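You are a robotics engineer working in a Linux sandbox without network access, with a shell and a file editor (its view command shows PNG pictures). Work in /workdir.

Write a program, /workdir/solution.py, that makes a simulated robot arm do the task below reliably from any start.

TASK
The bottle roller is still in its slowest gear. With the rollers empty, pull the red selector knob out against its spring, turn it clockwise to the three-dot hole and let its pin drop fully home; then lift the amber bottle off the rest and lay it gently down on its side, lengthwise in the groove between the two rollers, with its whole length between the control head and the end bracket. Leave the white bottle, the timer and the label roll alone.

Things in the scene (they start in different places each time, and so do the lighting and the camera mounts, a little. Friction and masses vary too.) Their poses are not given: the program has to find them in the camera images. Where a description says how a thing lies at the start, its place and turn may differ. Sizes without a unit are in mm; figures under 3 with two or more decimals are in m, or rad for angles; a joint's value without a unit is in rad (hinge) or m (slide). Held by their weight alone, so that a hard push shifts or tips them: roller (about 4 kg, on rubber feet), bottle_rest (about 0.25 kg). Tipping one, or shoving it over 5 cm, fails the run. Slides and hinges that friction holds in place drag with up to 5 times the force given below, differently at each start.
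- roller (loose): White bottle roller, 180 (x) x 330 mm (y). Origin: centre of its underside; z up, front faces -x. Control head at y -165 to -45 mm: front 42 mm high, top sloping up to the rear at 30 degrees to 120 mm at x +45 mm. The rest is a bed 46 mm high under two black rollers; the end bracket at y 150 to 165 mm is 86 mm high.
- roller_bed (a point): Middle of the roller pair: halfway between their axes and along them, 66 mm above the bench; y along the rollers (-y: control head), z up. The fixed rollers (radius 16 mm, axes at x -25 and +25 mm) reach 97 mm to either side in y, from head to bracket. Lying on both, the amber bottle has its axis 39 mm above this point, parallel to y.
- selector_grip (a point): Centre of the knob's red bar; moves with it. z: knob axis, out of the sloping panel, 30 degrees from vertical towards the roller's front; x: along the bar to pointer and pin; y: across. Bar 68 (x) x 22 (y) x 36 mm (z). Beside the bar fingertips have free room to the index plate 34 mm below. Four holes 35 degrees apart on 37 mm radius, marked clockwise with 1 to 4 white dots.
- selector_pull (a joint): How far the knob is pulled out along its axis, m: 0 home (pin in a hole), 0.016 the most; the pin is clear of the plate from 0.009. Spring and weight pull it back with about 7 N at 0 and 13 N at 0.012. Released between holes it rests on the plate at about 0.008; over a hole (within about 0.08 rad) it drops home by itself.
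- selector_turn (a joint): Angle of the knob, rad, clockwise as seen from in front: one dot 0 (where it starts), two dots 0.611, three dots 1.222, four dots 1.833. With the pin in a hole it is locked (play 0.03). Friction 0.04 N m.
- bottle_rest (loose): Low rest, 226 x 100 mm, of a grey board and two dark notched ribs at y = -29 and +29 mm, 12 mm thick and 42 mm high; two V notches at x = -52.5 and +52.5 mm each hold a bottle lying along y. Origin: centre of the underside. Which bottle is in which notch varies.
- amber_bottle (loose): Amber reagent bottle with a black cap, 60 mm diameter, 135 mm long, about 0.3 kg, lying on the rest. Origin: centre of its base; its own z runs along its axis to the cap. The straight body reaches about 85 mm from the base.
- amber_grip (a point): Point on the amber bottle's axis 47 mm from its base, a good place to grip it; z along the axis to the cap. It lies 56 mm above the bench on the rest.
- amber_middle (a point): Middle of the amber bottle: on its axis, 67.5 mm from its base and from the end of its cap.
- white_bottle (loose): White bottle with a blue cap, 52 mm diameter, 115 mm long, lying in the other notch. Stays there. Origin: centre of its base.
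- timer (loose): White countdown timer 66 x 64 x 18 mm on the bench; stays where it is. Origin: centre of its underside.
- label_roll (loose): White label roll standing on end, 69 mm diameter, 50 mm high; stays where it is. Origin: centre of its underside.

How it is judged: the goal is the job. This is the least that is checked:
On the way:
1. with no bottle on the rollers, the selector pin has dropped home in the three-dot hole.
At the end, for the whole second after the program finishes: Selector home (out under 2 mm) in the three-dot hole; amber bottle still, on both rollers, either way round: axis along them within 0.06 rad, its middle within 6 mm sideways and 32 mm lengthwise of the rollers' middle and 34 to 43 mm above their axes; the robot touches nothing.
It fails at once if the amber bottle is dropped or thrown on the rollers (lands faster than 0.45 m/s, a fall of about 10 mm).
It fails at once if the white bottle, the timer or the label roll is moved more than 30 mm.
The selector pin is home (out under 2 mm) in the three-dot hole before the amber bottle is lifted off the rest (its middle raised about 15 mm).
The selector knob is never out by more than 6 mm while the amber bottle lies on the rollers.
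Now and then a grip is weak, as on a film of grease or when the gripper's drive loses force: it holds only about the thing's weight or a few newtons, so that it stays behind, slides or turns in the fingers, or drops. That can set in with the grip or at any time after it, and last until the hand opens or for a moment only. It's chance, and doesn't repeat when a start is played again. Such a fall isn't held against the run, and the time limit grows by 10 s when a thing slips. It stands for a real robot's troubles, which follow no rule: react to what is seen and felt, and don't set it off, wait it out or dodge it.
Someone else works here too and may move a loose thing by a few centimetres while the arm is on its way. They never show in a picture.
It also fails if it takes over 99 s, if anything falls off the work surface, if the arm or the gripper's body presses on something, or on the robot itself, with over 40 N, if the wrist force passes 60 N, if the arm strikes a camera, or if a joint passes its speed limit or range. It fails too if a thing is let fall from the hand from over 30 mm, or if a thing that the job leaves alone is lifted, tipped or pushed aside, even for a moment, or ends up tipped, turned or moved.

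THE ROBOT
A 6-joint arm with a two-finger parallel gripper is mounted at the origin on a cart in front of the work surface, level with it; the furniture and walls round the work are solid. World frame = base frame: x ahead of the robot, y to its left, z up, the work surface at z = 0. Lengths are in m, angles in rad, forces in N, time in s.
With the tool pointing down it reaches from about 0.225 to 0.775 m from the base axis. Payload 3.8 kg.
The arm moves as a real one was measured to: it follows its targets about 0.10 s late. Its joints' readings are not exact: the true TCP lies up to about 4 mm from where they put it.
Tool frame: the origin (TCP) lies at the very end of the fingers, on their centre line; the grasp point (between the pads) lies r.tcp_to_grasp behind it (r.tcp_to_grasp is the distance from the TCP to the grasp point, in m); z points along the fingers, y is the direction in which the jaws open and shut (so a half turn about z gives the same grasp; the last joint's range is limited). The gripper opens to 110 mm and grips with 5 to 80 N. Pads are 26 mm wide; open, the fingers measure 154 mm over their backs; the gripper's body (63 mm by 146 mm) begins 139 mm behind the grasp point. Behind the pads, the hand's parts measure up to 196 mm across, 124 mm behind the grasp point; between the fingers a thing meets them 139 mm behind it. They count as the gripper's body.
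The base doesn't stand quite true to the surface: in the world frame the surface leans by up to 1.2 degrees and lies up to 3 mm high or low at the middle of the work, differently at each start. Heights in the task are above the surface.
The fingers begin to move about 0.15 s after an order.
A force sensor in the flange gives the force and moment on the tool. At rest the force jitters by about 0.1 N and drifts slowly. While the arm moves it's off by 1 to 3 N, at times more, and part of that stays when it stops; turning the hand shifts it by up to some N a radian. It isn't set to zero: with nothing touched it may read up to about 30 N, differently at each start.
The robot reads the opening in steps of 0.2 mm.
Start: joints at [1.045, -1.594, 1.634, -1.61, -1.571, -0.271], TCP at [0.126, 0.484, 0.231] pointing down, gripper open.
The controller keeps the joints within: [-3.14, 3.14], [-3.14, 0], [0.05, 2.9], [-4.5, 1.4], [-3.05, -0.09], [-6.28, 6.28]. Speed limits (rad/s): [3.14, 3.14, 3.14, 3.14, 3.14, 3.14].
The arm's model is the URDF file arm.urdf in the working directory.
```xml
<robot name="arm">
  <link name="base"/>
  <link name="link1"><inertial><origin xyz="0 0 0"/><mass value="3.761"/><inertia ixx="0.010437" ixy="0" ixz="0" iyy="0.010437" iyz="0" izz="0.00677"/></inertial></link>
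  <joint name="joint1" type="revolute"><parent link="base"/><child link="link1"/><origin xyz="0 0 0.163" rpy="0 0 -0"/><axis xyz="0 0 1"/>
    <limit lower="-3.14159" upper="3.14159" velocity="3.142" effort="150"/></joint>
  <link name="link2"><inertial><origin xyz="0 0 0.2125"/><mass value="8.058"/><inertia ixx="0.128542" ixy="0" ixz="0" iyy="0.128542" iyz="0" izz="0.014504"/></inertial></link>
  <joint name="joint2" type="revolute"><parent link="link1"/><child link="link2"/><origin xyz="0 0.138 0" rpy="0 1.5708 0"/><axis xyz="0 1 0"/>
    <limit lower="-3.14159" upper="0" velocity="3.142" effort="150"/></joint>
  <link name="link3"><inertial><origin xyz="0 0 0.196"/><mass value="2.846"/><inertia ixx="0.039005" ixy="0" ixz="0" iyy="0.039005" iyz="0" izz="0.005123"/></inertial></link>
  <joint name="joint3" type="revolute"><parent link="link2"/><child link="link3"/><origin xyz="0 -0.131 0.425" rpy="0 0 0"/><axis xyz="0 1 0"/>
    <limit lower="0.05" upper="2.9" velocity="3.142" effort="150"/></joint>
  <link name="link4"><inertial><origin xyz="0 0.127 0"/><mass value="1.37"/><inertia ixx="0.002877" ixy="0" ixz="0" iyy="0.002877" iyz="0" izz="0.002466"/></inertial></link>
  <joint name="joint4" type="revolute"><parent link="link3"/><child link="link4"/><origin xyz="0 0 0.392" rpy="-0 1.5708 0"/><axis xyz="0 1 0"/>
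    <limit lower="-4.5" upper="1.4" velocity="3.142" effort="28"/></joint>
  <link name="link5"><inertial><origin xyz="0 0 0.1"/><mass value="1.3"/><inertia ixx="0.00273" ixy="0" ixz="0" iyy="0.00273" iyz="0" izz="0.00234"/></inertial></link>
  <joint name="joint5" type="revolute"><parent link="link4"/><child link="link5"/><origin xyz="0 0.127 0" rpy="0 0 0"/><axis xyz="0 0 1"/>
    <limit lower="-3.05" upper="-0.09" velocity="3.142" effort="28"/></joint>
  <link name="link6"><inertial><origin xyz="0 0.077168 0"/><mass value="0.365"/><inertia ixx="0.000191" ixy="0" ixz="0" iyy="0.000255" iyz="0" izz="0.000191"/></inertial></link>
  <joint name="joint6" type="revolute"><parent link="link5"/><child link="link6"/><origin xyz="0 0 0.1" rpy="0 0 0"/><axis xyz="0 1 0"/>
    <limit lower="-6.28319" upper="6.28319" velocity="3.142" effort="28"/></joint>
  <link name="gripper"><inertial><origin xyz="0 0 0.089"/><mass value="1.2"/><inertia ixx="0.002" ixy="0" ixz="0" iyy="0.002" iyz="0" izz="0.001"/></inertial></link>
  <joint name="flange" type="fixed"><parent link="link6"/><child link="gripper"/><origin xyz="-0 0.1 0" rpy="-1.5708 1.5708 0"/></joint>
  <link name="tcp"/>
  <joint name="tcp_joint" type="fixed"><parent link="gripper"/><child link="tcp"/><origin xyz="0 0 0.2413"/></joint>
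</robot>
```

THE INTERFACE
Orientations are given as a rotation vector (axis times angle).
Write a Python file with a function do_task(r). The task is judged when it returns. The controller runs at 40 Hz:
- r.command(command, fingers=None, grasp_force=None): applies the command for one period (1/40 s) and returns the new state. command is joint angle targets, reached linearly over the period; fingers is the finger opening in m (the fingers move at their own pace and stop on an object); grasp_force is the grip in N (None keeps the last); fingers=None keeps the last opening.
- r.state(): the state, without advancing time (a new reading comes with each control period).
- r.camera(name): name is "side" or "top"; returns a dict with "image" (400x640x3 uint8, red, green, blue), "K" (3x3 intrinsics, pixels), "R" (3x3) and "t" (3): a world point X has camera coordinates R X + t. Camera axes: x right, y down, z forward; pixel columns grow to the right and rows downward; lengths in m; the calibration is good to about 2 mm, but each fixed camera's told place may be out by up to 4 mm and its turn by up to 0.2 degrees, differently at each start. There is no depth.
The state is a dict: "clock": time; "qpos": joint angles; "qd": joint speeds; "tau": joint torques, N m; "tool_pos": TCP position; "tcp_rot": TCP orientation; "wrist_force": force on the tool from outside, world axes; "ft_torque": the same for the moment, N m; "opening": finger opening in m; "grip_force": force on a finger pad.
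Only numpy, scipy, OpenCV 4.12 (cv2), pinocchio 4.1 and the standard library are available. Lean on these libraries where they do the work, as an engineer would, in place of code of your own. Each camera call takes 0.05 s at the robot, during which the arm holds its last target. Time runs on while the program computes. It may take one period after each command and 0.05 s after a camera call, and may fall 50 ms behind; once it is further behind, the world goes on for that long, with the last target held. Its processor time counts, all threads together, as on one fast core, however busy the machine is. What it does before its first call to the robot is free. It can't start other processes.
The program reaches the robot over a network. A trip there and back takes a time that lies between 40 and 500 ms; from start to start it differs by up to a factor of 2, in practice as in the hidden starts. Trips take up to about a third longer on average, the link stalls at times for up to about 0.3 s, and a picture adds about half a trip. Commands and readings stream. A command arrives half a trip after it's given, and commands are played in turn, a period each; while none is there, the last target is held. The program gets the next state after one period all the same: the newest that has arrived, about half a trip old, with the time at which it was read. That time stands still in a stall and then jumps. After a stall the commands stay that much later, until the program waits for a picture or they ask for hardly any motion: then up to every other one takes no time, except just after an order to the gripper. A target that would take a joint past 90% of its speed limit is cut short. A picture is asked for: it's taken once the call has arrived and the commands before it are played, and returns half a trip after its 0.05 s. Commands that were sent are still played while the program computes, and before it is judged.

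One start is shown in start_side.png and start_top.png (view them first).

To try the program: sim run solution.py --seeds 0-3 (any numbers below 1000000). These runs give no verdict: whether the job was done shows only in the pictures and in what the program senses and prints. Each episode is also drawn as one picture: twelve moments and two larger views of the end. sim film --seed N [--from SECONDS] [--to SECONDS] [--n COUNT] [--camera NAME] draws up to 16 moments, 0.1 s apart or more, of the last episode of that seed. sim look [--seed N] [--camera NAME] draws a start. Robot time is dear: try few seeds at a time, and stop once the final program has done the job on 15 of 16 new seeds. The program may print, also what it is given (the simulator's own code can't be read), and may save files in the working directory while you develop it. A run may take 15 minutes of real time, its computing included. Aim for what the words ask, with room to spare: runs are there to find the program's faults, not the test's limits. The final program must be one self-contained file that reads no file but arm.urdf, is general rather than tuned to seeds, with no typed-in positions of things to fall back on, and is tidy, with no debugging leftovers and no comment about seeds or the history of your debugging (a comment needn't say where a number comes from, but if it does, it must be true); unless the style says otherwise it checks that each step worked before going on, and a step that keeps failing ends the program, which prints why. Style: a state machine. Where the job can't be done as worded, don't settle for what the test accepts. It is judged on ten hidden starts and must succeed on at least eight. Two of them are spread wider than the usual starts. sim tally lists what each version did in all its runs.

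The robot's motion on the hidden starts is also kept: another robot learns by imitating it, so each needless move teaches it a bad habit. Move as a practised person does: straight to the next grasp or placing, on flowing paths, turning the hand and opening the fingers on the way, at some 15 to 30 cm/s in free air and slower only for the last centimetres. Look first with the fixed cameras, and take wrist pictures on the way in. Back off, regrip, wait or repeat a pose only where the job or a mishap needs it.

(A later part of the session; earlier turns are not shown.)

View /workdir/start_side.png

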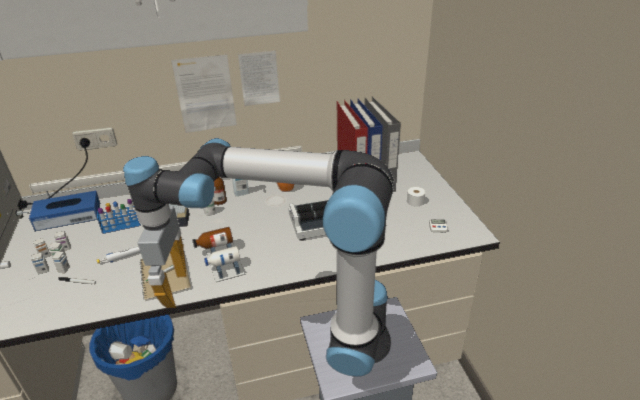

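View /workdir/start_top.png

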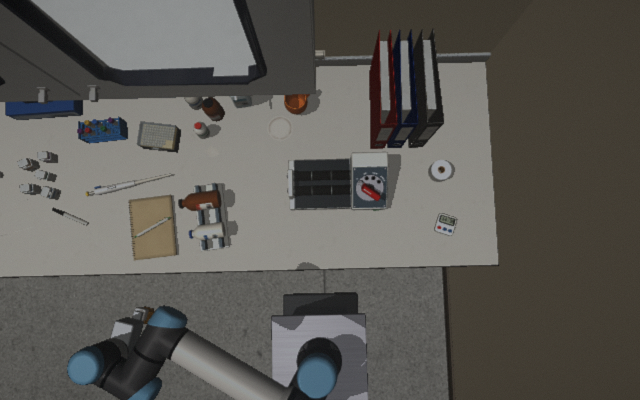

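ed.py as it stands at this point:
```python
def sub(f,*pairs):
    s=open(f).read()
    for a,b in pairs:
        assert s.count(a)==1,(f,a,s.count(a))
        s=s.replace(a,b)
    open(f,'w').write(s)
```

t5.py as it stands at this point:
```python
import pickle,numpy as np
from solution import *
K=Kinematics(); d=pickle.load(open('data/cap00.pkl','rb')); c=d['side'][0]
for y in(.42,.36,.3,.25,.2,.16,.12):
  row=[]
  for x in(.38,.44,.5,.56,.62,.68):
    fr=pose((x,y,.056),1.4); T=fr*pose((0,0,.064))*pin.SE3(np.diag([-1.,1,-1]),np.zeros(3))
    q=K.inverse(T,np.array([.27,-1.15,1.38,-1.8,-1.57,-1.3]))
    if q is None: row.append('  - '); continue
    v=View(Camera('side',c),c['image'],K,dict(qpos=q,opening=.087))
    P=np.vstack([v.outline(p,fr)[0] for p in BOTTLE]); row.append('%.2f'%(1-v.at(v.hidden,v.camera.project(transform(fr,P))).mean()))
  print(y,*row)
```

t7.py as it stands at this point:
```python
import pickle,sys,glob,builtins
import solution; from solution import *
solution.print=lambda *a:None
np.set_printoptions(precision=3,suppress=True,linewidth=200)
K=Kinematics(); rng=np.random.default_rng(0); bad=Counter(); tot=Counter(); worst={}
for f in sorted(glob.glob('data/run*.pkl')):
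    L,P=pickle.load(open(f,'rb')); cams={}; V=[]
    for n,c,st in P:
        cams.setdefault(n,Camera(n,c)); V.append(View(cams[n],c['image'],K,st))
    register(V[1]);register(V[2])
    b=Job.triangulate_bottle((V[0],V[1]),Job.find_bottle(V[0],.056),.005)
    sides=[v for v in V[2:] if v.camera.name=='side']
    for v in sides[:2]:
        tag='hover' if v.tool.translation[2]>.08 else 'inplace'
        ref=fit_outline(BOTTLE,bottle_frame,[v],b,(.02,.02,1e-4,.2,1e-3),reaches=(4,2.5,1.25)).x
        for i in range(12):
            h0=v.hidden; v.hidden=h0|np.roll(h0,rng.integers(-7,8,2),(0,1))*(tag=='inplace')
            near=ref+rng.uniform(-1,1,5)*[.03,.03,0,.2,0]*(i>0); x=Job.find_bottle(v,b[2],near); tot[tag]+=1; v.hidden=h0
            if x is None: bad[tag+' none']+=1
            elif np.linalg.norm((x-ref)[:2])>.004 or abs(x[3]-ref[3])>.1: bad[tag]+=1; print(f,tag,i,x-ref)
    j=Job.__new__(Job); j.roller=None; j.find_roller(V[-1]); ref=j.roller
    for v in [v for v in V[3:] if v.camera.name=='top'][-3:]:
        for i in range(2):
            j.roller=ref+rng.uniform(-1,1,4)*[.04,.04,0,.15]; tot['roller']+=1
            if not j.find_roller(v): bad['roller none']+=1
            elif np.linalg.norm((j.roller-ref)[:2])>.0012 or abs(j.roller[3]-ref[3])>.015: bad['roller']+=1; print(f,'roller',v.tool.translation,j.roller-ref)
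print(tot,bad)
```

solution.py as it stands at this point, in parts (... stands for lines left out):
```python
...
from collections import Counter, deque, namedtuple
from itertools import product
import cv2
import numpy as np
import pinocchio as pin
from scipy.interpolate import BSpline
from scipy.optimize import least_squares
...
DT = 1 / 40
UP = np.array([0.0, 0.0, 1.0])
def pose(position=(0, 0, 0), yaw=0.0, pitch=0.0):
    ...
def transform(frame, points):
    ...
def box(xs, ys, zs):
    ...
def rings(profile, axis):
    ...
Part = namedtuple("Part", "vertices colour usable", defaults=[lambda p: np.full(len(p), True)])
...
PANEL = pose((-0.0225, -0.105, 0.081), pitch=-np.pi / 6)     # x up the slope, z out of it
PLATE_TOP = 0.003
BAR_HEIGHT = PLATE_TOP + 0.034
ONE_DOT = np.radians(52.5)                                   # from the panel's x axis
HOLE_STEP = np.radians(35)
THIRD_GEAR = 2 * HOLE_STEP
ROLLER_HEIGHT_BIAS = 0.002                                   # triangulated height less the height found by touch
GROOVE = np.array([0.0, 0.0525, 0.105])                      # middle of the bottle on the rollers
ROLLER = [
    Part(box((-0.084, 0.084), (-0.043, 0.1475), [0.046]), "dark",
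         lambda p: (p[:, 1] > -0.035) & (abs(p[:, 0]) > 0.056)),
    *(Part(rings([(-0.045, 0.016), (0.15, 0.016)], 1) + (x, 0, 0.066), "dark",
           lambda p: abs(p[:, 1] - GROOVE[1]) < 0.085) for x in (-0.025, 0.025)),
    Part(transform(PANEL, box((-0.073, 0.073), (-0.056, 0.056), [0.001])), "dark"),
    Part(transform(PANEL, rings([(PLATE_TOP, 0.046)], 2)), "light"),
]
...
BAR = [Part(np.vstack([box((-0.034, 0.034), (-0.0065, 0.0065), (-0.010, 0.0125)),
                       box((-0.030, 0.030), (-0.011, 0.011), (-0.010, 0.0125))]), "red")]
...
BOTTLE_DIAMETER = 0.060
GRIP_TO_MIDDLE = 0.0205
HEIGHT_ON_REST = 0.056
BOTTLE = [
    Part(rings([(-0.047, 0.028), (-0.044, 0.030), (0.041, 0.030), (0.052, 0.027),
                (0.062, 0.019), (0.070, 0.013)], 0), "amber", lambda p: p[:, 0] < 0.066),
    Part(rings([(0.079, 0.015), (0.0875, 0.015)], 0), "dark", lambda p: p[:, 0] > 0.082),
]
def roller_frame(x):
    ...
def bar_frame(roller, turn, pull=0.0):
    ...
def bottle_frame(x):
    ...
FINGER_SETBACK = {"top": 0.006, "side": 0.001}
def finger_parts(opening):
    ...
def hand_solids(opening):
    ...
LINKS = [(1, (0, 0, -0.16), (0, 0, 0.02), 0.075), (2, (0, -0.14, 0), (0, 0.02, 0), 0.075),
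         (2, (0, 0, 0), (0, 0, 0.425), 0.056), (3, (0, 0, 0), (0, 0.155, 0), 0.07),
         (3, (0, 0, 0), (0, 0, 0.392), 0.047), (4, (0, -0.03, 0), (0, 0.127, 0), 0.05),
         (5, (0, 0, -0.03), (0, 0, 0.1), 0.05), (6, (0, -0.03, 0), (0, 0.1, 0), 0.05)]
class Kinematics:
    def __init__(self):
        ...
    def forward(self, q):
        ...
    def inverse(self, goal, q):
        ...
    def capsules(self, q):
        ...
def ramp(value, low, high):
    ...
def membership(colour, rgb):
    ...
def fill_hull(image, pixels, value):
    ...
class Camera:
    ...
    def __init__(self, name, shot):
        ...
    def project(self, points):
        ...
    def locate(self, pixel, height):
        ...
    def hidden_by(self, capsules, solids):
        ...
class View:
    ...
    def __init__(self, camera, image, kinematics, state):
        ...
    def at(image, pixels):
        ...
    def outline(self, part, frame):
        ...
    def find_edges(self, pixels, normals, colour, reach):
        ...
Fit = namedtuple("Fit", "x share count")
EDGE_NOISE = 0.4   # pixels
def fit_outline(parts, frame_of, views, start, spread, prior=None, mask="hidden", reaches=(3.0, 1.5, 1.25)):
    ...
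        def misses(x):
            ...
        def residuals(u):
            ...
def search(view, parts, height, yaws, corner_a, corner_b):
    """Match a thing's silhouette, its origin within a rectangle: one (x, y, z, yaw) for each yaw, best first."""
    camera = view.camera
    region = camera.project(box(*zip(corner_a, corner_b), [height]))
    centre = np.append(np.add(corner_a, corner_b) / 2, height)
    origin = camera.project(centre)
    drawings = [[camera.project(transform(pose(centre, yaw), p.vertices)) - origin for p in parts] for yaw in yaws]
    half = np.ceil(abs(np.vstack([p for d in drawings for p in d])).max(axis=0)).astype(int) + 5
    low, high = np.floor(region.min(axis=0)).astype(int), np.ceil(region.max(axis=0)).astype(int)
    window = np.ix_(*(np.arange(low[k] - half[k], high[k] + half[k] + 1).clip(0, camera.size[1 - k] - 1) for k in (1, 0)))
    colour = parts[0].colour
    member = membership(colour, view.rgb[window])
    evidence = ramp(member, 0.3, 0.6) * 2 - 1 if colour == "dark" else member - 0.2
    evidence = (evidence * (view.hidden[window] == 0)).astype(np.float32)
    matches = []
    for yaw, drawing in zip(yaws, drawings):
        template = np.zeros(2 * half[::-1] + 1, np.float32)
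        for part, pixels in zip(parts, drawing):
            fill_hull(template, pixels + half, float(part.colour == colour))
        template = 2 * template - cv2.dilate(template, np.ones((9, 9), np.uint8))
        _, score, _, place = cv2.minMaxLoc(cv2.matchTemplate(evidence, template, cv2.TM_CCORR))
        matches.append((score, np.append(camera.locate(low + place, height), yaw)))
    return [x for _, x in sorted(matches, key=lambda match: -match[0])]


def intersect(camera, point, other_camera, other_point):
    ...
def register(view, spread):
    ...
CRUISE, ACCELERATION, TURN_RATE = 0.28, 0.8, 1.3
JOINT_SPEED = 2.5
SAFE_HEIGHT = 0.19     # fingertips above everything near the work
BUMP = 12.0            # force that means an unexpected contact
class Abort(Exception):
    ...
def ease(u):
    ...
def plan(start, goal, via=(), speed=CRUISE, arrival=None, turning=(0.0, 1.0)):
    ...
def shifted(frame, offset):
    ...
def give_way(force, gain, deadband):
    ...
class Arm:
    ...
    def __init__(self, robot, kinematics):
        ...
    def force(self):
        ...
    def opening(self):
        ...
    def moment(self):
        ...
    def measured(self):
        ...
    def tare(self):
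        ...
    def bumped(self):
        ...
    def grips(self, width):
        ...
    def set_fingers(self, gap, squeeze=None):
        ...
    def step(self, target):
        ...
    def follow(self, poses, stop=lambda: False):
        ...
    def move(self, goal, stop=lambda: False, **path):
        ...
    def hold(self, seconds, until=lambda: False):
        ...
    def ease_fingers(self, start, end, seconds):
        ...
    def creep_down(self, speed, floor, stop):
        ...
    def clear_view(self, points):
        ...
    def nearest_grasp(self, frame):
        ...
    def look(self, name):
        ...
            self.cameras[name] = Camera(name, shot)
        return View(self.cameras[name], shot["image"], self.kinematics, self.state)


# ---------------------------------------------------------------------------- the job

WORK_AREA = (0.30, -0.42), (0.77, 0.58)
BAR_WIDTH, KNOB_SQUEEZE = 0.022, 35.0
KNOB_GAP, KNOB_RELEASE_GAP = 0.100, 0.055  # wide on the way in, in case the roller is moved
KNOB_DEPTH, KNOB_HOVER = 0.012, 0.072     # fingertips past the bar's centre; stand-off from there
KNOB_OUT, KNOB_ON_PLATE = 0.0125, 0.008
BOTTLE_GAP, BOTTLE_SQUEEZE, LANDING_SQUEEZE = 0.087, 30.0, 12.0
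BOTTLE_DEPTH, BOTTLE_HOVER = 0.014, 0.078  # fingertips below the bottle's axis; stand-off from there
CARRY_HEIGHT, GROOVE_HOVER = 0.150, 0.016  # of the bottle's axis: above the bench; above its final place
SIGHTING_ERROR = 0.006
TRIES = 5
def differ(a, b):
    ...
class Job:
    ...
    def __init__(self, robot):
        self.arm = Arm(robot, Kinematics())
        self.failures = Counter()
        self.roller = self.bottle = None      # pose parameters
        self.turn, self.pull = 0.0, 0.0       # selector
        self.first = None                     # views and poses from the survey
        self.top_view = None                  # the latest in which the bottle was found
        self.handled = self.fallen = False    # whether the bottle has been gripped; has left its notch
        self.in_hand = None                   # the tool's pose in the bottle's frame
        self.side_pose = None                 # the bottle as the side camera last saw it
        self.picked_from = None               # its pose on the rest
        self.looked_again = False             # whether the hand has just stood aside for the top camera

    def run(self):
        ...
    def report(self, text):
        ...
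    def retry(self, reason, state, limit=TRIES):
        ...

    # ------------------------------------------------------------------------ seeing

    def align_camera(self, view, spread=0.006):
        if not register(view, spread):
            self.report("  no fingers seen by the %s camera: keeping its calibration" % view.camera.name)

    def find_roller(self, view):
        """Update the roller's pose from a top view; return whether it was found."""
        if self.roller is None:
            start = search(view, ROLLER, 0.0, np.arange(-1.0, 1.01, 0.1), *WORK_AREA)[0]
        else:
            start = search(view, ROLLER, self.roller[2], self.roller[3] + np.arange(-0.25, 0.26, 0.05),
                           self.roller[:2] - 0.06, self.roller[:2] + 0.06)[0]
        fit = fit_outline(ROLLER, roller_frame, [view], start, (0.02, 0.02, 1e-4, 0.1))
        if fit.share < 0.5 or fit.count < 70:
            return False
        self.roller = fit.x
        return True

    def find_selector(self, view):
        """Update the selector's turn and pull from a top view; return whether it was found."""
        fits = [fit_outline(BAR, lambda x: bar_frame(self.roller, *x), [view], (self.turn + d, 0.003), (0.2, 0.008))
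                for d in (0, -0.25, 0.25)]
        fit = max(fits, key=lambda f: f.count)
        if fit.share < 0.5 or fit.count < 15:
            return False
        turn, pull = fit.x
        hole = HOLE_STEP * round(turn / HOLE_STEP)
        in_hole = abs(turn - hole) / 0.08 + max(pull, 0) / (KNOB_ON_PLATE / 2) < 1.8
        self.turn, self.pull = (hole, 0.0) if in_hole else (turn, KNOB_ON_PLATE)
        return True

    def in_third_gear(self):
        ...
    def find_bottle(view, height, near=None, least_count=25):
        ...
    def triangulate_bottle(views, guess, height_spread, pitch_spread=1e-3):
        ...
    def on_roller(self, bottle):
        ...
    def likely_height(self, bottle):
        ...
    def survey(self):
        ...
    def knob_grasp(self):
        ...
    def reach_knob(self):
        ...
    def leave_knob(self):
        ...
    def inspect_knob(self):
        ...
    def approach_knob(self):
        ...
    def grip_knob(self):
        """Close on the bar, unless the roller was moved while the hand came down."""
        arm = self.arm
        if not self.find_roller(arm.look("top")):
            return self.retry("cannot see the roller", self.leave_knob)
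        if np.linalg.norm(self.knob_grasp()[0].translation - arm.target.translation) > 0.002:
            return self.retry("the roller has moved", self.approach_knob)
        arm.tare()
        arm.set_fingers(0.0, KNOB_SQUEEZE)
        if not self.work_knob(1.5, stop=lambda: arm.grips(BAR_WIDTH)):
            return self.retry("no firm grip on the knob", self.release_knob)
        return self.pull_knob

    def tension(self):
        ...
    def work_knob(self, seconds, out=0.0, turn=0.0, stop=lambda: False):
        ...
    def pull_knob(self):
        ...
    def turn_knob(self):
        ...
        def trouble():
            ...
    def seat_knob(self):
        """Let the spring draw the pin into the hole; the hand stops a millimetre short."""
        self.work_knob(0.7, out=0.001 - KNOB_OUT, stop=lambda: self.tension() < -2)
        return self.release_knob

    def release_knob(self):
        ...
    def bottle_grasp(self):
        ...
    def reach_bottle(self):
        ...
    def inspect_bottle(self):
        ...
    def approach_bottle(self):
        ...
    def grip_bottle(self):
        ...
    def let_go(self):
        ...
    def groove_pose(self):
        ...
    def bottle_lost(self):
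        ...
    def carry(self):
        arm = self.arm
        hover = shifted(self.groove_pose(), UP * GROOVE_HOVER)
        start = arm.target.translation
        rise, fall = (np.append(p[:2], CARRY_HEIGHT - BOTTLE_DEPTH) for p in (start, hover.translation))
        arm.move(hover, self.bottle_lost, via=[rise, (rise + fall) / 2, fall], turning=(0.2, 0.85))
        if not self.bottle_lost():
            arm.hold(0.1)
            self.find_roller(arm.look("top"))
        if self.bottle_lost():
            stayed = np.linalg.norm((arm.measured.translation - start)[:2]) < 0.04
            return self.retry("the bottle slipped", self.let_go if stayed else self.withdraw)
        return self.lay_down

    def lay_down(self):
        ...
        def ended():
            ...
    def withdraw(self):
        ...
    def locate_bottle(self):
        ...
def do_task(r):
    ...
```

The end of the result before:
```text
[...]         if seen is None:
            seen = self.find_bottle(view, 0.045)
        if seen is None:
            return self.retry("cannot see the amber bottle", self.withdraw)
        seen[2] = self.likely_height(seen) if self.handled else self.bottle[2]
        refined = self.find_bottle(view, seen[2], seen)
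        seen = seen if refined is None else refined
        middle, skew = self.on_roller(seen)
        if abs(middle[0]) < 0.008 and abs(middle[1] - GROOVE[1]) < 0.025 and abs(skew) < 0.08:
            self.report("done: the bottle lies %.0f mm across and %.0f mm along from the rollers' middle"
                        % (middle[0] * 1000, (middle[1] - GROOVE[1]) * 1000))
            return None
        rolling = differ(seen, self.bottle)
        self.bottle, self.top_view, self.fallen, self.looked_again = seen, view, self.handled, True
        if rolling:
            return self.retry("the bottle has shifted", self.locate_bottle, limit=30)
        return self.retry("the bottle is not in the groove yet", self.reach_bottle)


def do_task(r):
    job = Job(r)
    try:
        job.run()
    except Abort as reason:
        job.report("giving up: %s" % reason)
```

```bash
cd /workdir; python3 - <<'E'
from ed import sub
sub('p3.py',('''        """Let the spring draw the pin into the hole; the hand stops a millimetre short."""
''','''        """With a light grip, let the spring draw the pin into the hole; the hand stops a millimetre short."""
        self.arm.set_fingers(0.0, SEATING_SQUEEZE)
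'''),("self.tension() < -2","self.tension() < 2"),("BAR_WIDTH, KNOB_SQUEEZE = 0.022, 35.0","BAR_WIDTH, KNOB_SQUEEZE, SEATING_SQUEEZE = 0.022, 35.0, 20.0"),
("KNOB_HOVER = 0.012, 0.072     #","KNOB_HOVER = 0.012, 0.072      #"),
("# the latest in which the bottle was found","# the latest top view that should show the bottle"))
sub('p1.py',('''    window = np.ix_(*(np.arange(low[k] - half[k], high[k] + half[k] + 1).clip(0, camera.size[1 - k] - 1) for k in (1, 0)))
''','''    columns, rows = (np.arange(a, b + 1) for a, b in zip(low - half, high + half))
    window = np.ix_(rows.clip(0, camera.size[0] - 1), columns.clip(0, camera.size[1] - 1))
'''))
E
cat p1.py p2.py p3.py > solution.py; cat > t8.py <<'E'
import pickle,solution; from solution import *
np.set_printoptions(precision=2,suppress=True,linewidth=200)
d=pickle.load(open('data/cap00.pkl','rb')); rng=np.random.default_rng(1)
class R:
    def __init__(s): s.s=dict(d['s']); s.Q=[]
    def state(s): return s.s
    def command(s,q,f,g): s.s=dict(s.s,qpos=q,opening=.057); s.Q.append(q); return s.s
    def camera(s,n): return d[n][0]
def segd(a,b):
    t=np.linspace(0,1,12)[:,None]; return np.linalg.norm((a[0]+t*(a[1]-a[0]))[:,None]-(b[0]+t*(b[1]-b[0]))[None],axis=2).min()
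out=[]
for i in range(150):
    r=R(); j=Job(r); a=j.arm; a.look('top'); j.find_roller=lambda v:True
    j.roller=np.array([rng.uniform(.48,.66),rng.uniform(-.18,.04),0,rng.uniform(-.45,.45)]); j.bottle=np.array([rng.uniform(.36,.67),rng.uniform(.15,.38),.056,1.57+rng.uniform(-1,.8),0]); j.handled=True
    try:
        j.reach_knob(); v=a.look('top'); fr=roller_frame(j.roller)
        vis=sum((v.at(v.hidden,v.camera.project(transform(fr,v.outline(p,fr)[0])))==0).sum() for p in ROLLER)
        j.approach_knob(); j.work_knob(2,.0,THIRD_GEAR); a.state['opening']=.055; v=a.look('top'); fr=bar_frame(j.roller,THIRD_GEAR); bv=(v.at(v.hidden,v.camera.project(transform(fr,v.outline(BAR[0],fr)[0])))==0).sum()
        j.reach_bottle(); j.approach_bottle(); j.in_hand=bottle_frame(j.bottle).actInv(a.target); j.carry(); v=a.look('top'); fr=roller_frame(j.roller)
        vis2=sum((v.at(v.hidden,v.camera.project(transform(fr,v.outline(p,fr)[0])))==0).sum() for p in ROLLER); j.withdraw()
    except Abort as e: print(j.roller,j.bottle,e); continue
    Q=np.array(r.Q); c=9
    for q in Q[::6]:
        C=a.kinematics.capsules(q); T=a.kinematics.forward(q); H=[(transform(T,np.array([[0,-.07,-.16],[0,.07,-.16]])),.045),(transform(T,np.array([[0,0,0],[0,0,-.24]])),.05)]
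        c=min(c,*(segd(x[0],y[0])-x[1]-y[1] for x in C[6:]+H for y in C[:3]),*(segd(x[0],C[4][0])-x[1]-C[4][1] for x in H))
    out.append([c,abs(np.diff(Q,axis=0)).max()*40,Q[:,2].max(),Q[:,4].max(),abs(Q[:,5]).max(),vis,bv,vis2])
out=np.array(out); print(out.min(0),out.max(0),np.percentile(out,10,axis=0),sep='\n')
E
OMP_NUM_THREADS=1 python3 t8.py
```

```text
[  0.08   0.92   2.    -1.57   1.32 492.    29.    28.  ]
[  0.09   2.49   2.55  -1.05   2.85 527.    48.   257.  ]
[  0.09   0.99   2.12  -1.39   1.57 497.    32.    93.  ]
```

```bash
cd /workdir; python3 - <<'E'
s=open('p3.py').read()
i=s.index("    def find_roller"); j=s.index("    def find_selector")
s=s[:i]+'''    def find_roller(self, view):
        """Update the roller's pose from a top view; return whether it was found."""
        def fit_from(start):
            return fit_outline(ROLLER, roller_frame, [view], start, (0.02, 0.02, 1e-4, 0.1))

        if self.roller is None:
            fit = fit_from(search(view, ROLLER, 0.0, np.arange(-1.0, 1.01, 0.1), *WORK_AREA)[0])
        else:
            place, height, yaws = self.roller[:2], self.roller[2], self.roller[3] + np.arange(-0.25, 0.26, 0.05)
            moved = fit_from(search(view, ROLLER, height, yaws, place - 0.06, place + 0.06)[0])
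            unmoved = fit_from(self.roller)
            fit = moved if moved.count > 1.05 * unmoved.count + 8 else unmoved
        if fit.share < 0.5 or fit.count < 70:
            return False
        self.roller = fit.x
        return True

'''+s[j:]
s=s.replace('''            self.find_roller(arm.look("top"))
        if self.bottle_lost''','''            if not self.find_roller(arm.look("top")):
                self.report("  the arm hides the roller: going by its last sighting")
        if self.bottle_lost''')
open('p3.py','w').write(s)
E
cat p1.py p2.py p3.py > solution.py; OMP_NUM_THREADS=1 python3 t7.py; sim run solution.py --seeds 100-107 > f1.txt; grep -E "^seed.*(ran|stop)|peaks|s    |done|giving|Trace|Error" f1.txt | sed 's/(forces smoothed.*limit)//'
```

```text
seed 100: ran (21.42 s, 0.41 s of it while the program computed)
  peaks : {'wrist_N': 15.58, 'joint_speed': 0.38}
     19.9 s  done: the bottle lies 3 mm across and -0 mm along from the rollers' middle
seed 101: ran (23.61 s, 0.41 s of it while the program computed)
  peaks : {'wrist_N': 16.93, 'joint_speed': 0.33}
     22.1 s  done: the bottle lies 1 mm across and -1 mm along from the rollers' middle
seed 102: ran (23.51 s, 0.39 s of it while the program computed)
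  peaks : {'wrist_N': 15.81, 'joint_speed': 0.33}; upsets: ['roller was moved 26 mm at 3.5 s']
     22.0 s  done: the bottle lies -0 mm across and -0 mm along from the rollers' middle
seed 103: ran (26.38 s, 0.39 s of it while the program computed)
  peaks : {'wrist_N': 18.24, 'joint_speed': 0.48}; upsets: ['roller was moved 18 mm at 3.4 s']
      7.9 s    the knob slipped or stuck
      8.6 s    the pin is not home in the three-dot hole
     24.9 s  done: the bottle lies -1 mm across and -1 mm along from the rollers' middle
seed 104: ran (21.79 s, 0.36 s of it while the program computed)
  peaks : {'wrist_N': 13.31, 'joint_speed': 0.4}
     20.3 s  done: the bottle lies 3 mm across and -1 mm along from the rollers' middle
seed 105: ran (21.95 s, 0.35 s of it while the program computed)
  peaks : {'wrist_N': 19.04, 'joint_speed': 0.41}; upsets: ['roller was moved 29 mm at 3.9 s']
     20.5 s  done: the bottle lies 3 mm across and -1 mm along from the rollers' middle
seed 106: ran (23.2 s, 0.37 s of it while the program computed)
  peaks : {'wrist_N': 19.53, 'joint_speed': 0.31}
     21.7 s  done: the bottle lies -1 mm across and -1 mm along from the rollers' middle
seed 107: ran (23.26 s, 0.41 s of it while the program computed)
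  peaks : {'wrist_N': 19.61, 'joint_speed': 0.31}
     21.7 s  done: the bottle lies 1 mm across and -0 mm along from the rollers' middle
Traceback (most recent call last):
  File "/workdir/t7.py", line 10, in <module>
    register(V[1]);register(V[2])
    ~~~~~~~~^^^^^^
TypeError: register() missing 1 required positional argument: 'spread'
```

```bash
cd /workdir; sed -i 's/register(V\[1\]);register(V\[2\])/register(V[1],.006);register(V[2],.006)/; s/for i in range(2):/for i in range(6):/; s/for i in range(12)/for i in range(1)/; s/\[.04,.04,0,.15\]/[.04,.04,0,.15]*(1 if i<3 else .35)/' t7.py; OMP_NUM_THREADS=1 python3 t7.py; sim run solution.py --seeds 108-115 > f2.txt; grep -E "^seed.*(ran|stop)|peaks|s    |done|giving|Trace|Error" f2.txt | sed 's/(forces smoothed.*limit)//'
python3 - <<'E'
import cv2,glob,numpy as np
T=[]
for s in range(100,116):
    im=cv2.imread(sorted(glob.glob('pics/film_*_%d.png'%s))[-1])[800:980,150:450]; im=cv2.resize(im,None,fx=1.4,fy=1.4,interpolation=cv2.INTER_CUBIC); cv2.putText(im,str(s),(5,20),0,.7,(0,0,255),2); T.append(im)
cv2.imwrite('a.png',np.vstack([np.hstack(T[i:i+4]) for i in range(0,16,4)]))
E
```

View /workdir/a.png

```text
Counter({'roller': 288, 'hover': 17, 'inplace': 12}) Counter({'inplace none': 1})
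seed 108: ran (21.52 s, 0.38 s of it while the program computed)
  peaks : {'wrist_N': 16.62, 'joint_speed': 0.31}; upsets: ['roller was moved 27 mm at 3.2 s']
     20.1 s  done: the bottle lies 1 mm across and -1 mm along from the rollers' middle
seed 109: ran (21.27 s, 0.41 s of it while the program computed)
  peaks : {'wrist_N': 16.59, 'joint_speed': 0.39}
     19.8 s  done: the bottle lies 2 mm across and -0 mm along from the rollers' middle
seed 110: ran (23.46 s, 0.38 s of it while the program computed)
  peaks : {'wrist_N': 12.56, 'joint_speed': 0.32}
     22.0 s  done: the bottle lies -1 mm across and -2 mm along from the rollers' middle
seed 111: ran (22.55 s, 0.39 s of it while the program computed)
  peaks : {'wrist_N': 21.18, 'joint_speed': 0.33}
     21.1 s  done: the bottle lies -0 mm across and -2 mm along from the rollers' middle
seed 112: ran (22.37 s, 0.4 s of it while the program computed)
  peaks : {'wrist_N': 21.97, 'joint_speed': 0.36}
     20.9 s  done: the bottle lies -1 mm across and -1 mm along from the rollers' middle
seed 113: ran (23.83 s, 0.38 s of it while the program computed)
  peaks : {'wrist_N': 14.03, 'joint_speed': 0.31}
     22.3 s  done: the bottle lies -0 mm across and -1 mm along from the rollers' middle
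seed 114: ran (22.09 s, 0.42 s of it while the program computed)
  peaks : {'wrist_N': 17.47, 'joint_speed': 0.31}
     20.6 s  done: the bottle lies 2 mm across and -1 mm along from the rollers' middle
seed 115: ran (22.27 s, 0.41 s of it while the program computed)
  peaks : {'wrist_N': 18.03, 'joint_speed': 0.38}
     20.8 s  done: the bottle lies 3 mm across and -1 mm along from the rollers' middle
```

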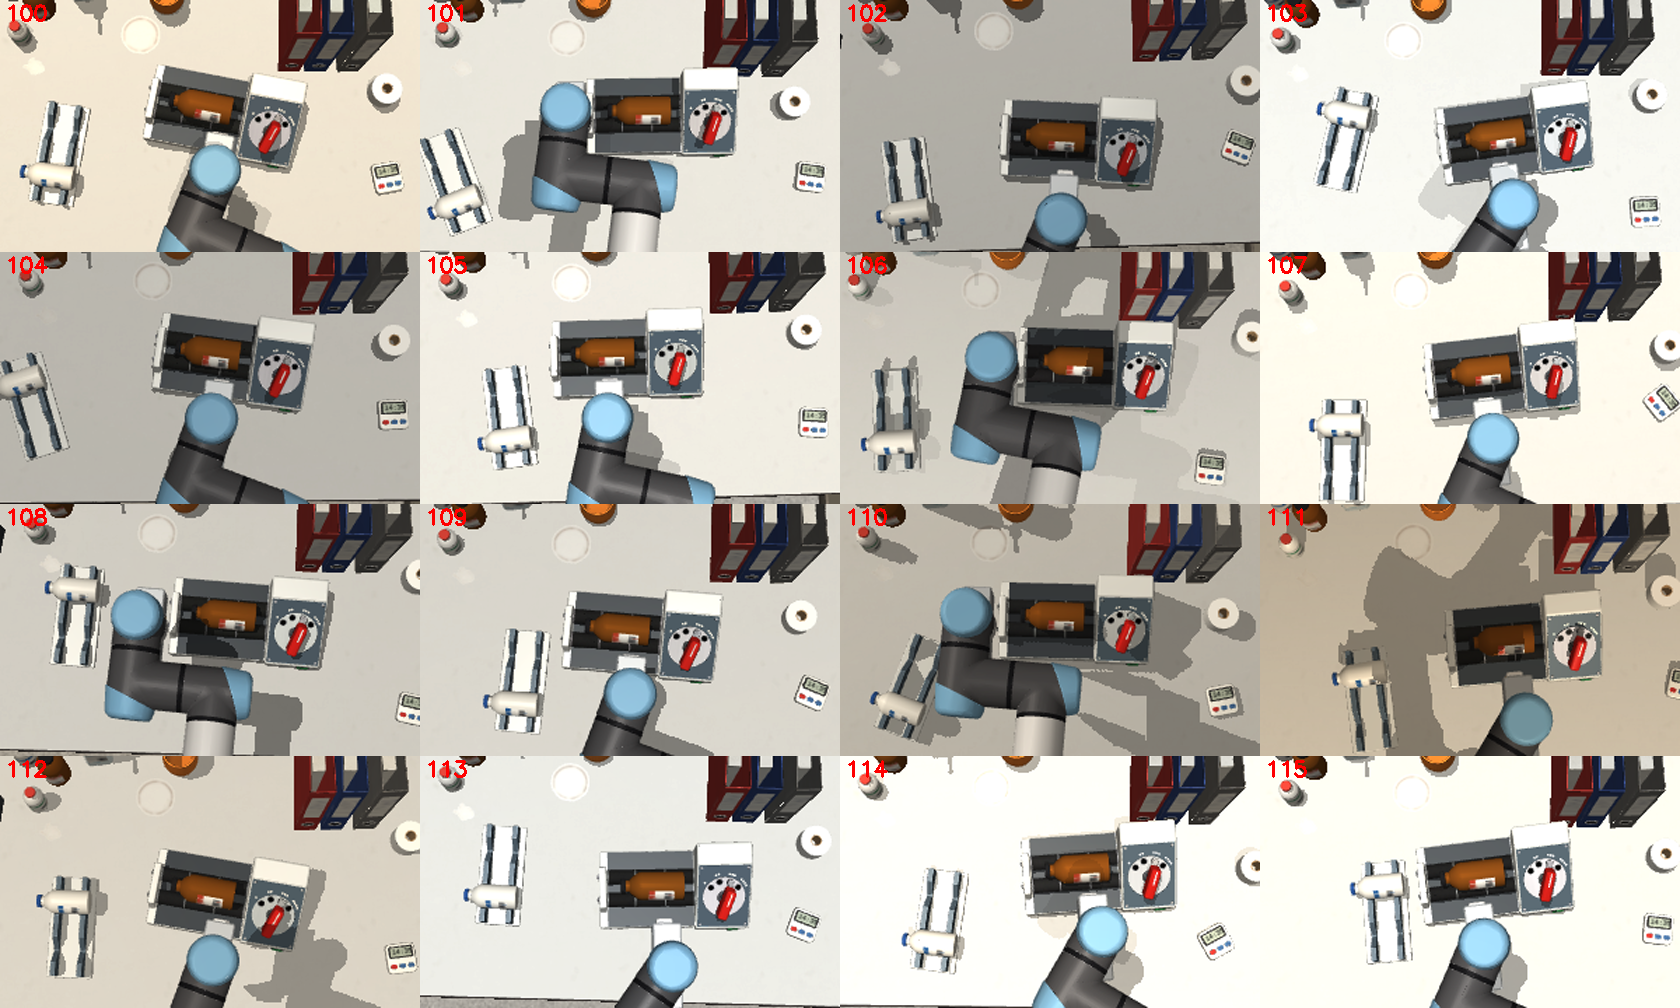

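```bash
cd /workdir; sim tally; mkdir -p dev && mv data cap.py cap2.py c.py dev.py ed.py inj.py lg.py m1.py p?.py t?.py v.py v2.py poses.npy a.png b.png *.txt dev/; rm -rf __pycache__; ls; grep -niE "dbg|seed|pickle|open\(" solution.py; wc -l solution.py
```

```text
version 1, cap.py: 8 runs, on seeds 0-7; peak wrist force 0 N, highest fall 0 mm, largest shift of a thing to be left alone 0 mm
version 2, cap2.py: 2 runs, on seeds 3-4; peak wrist force 64 N, highest fall 0 mm, largest shift of a thing to be left alone 0 mm
version 3, dev.py: 2 runs, on seeds 3-4; peak wrist force 31 N, highest fall 0 mm, largest shift of a thing to be left alone 5 mm
version 4, dev.py: 15 runs, on seeds 0-2,5-16; peak wrist force 32 N, highest fall 0 mm, largest shift of a thing to be left alone 4 mm
version 5, inj.py: 2 runs, on seeds 14-15; peak wrist force 35 N, highest fall 0 mm, largest shift of a thing to be left alone 6 mm
version 6, solution.py as it stands: 16 runs, on seeds 100-115; peak wrist force 22 N, highest fall 0 mm, largest shift of a thing to be left alone 2 mm
arm.urdf
dev
pics
solution.py
start_side.png
start_top.png
940 solution.py
```

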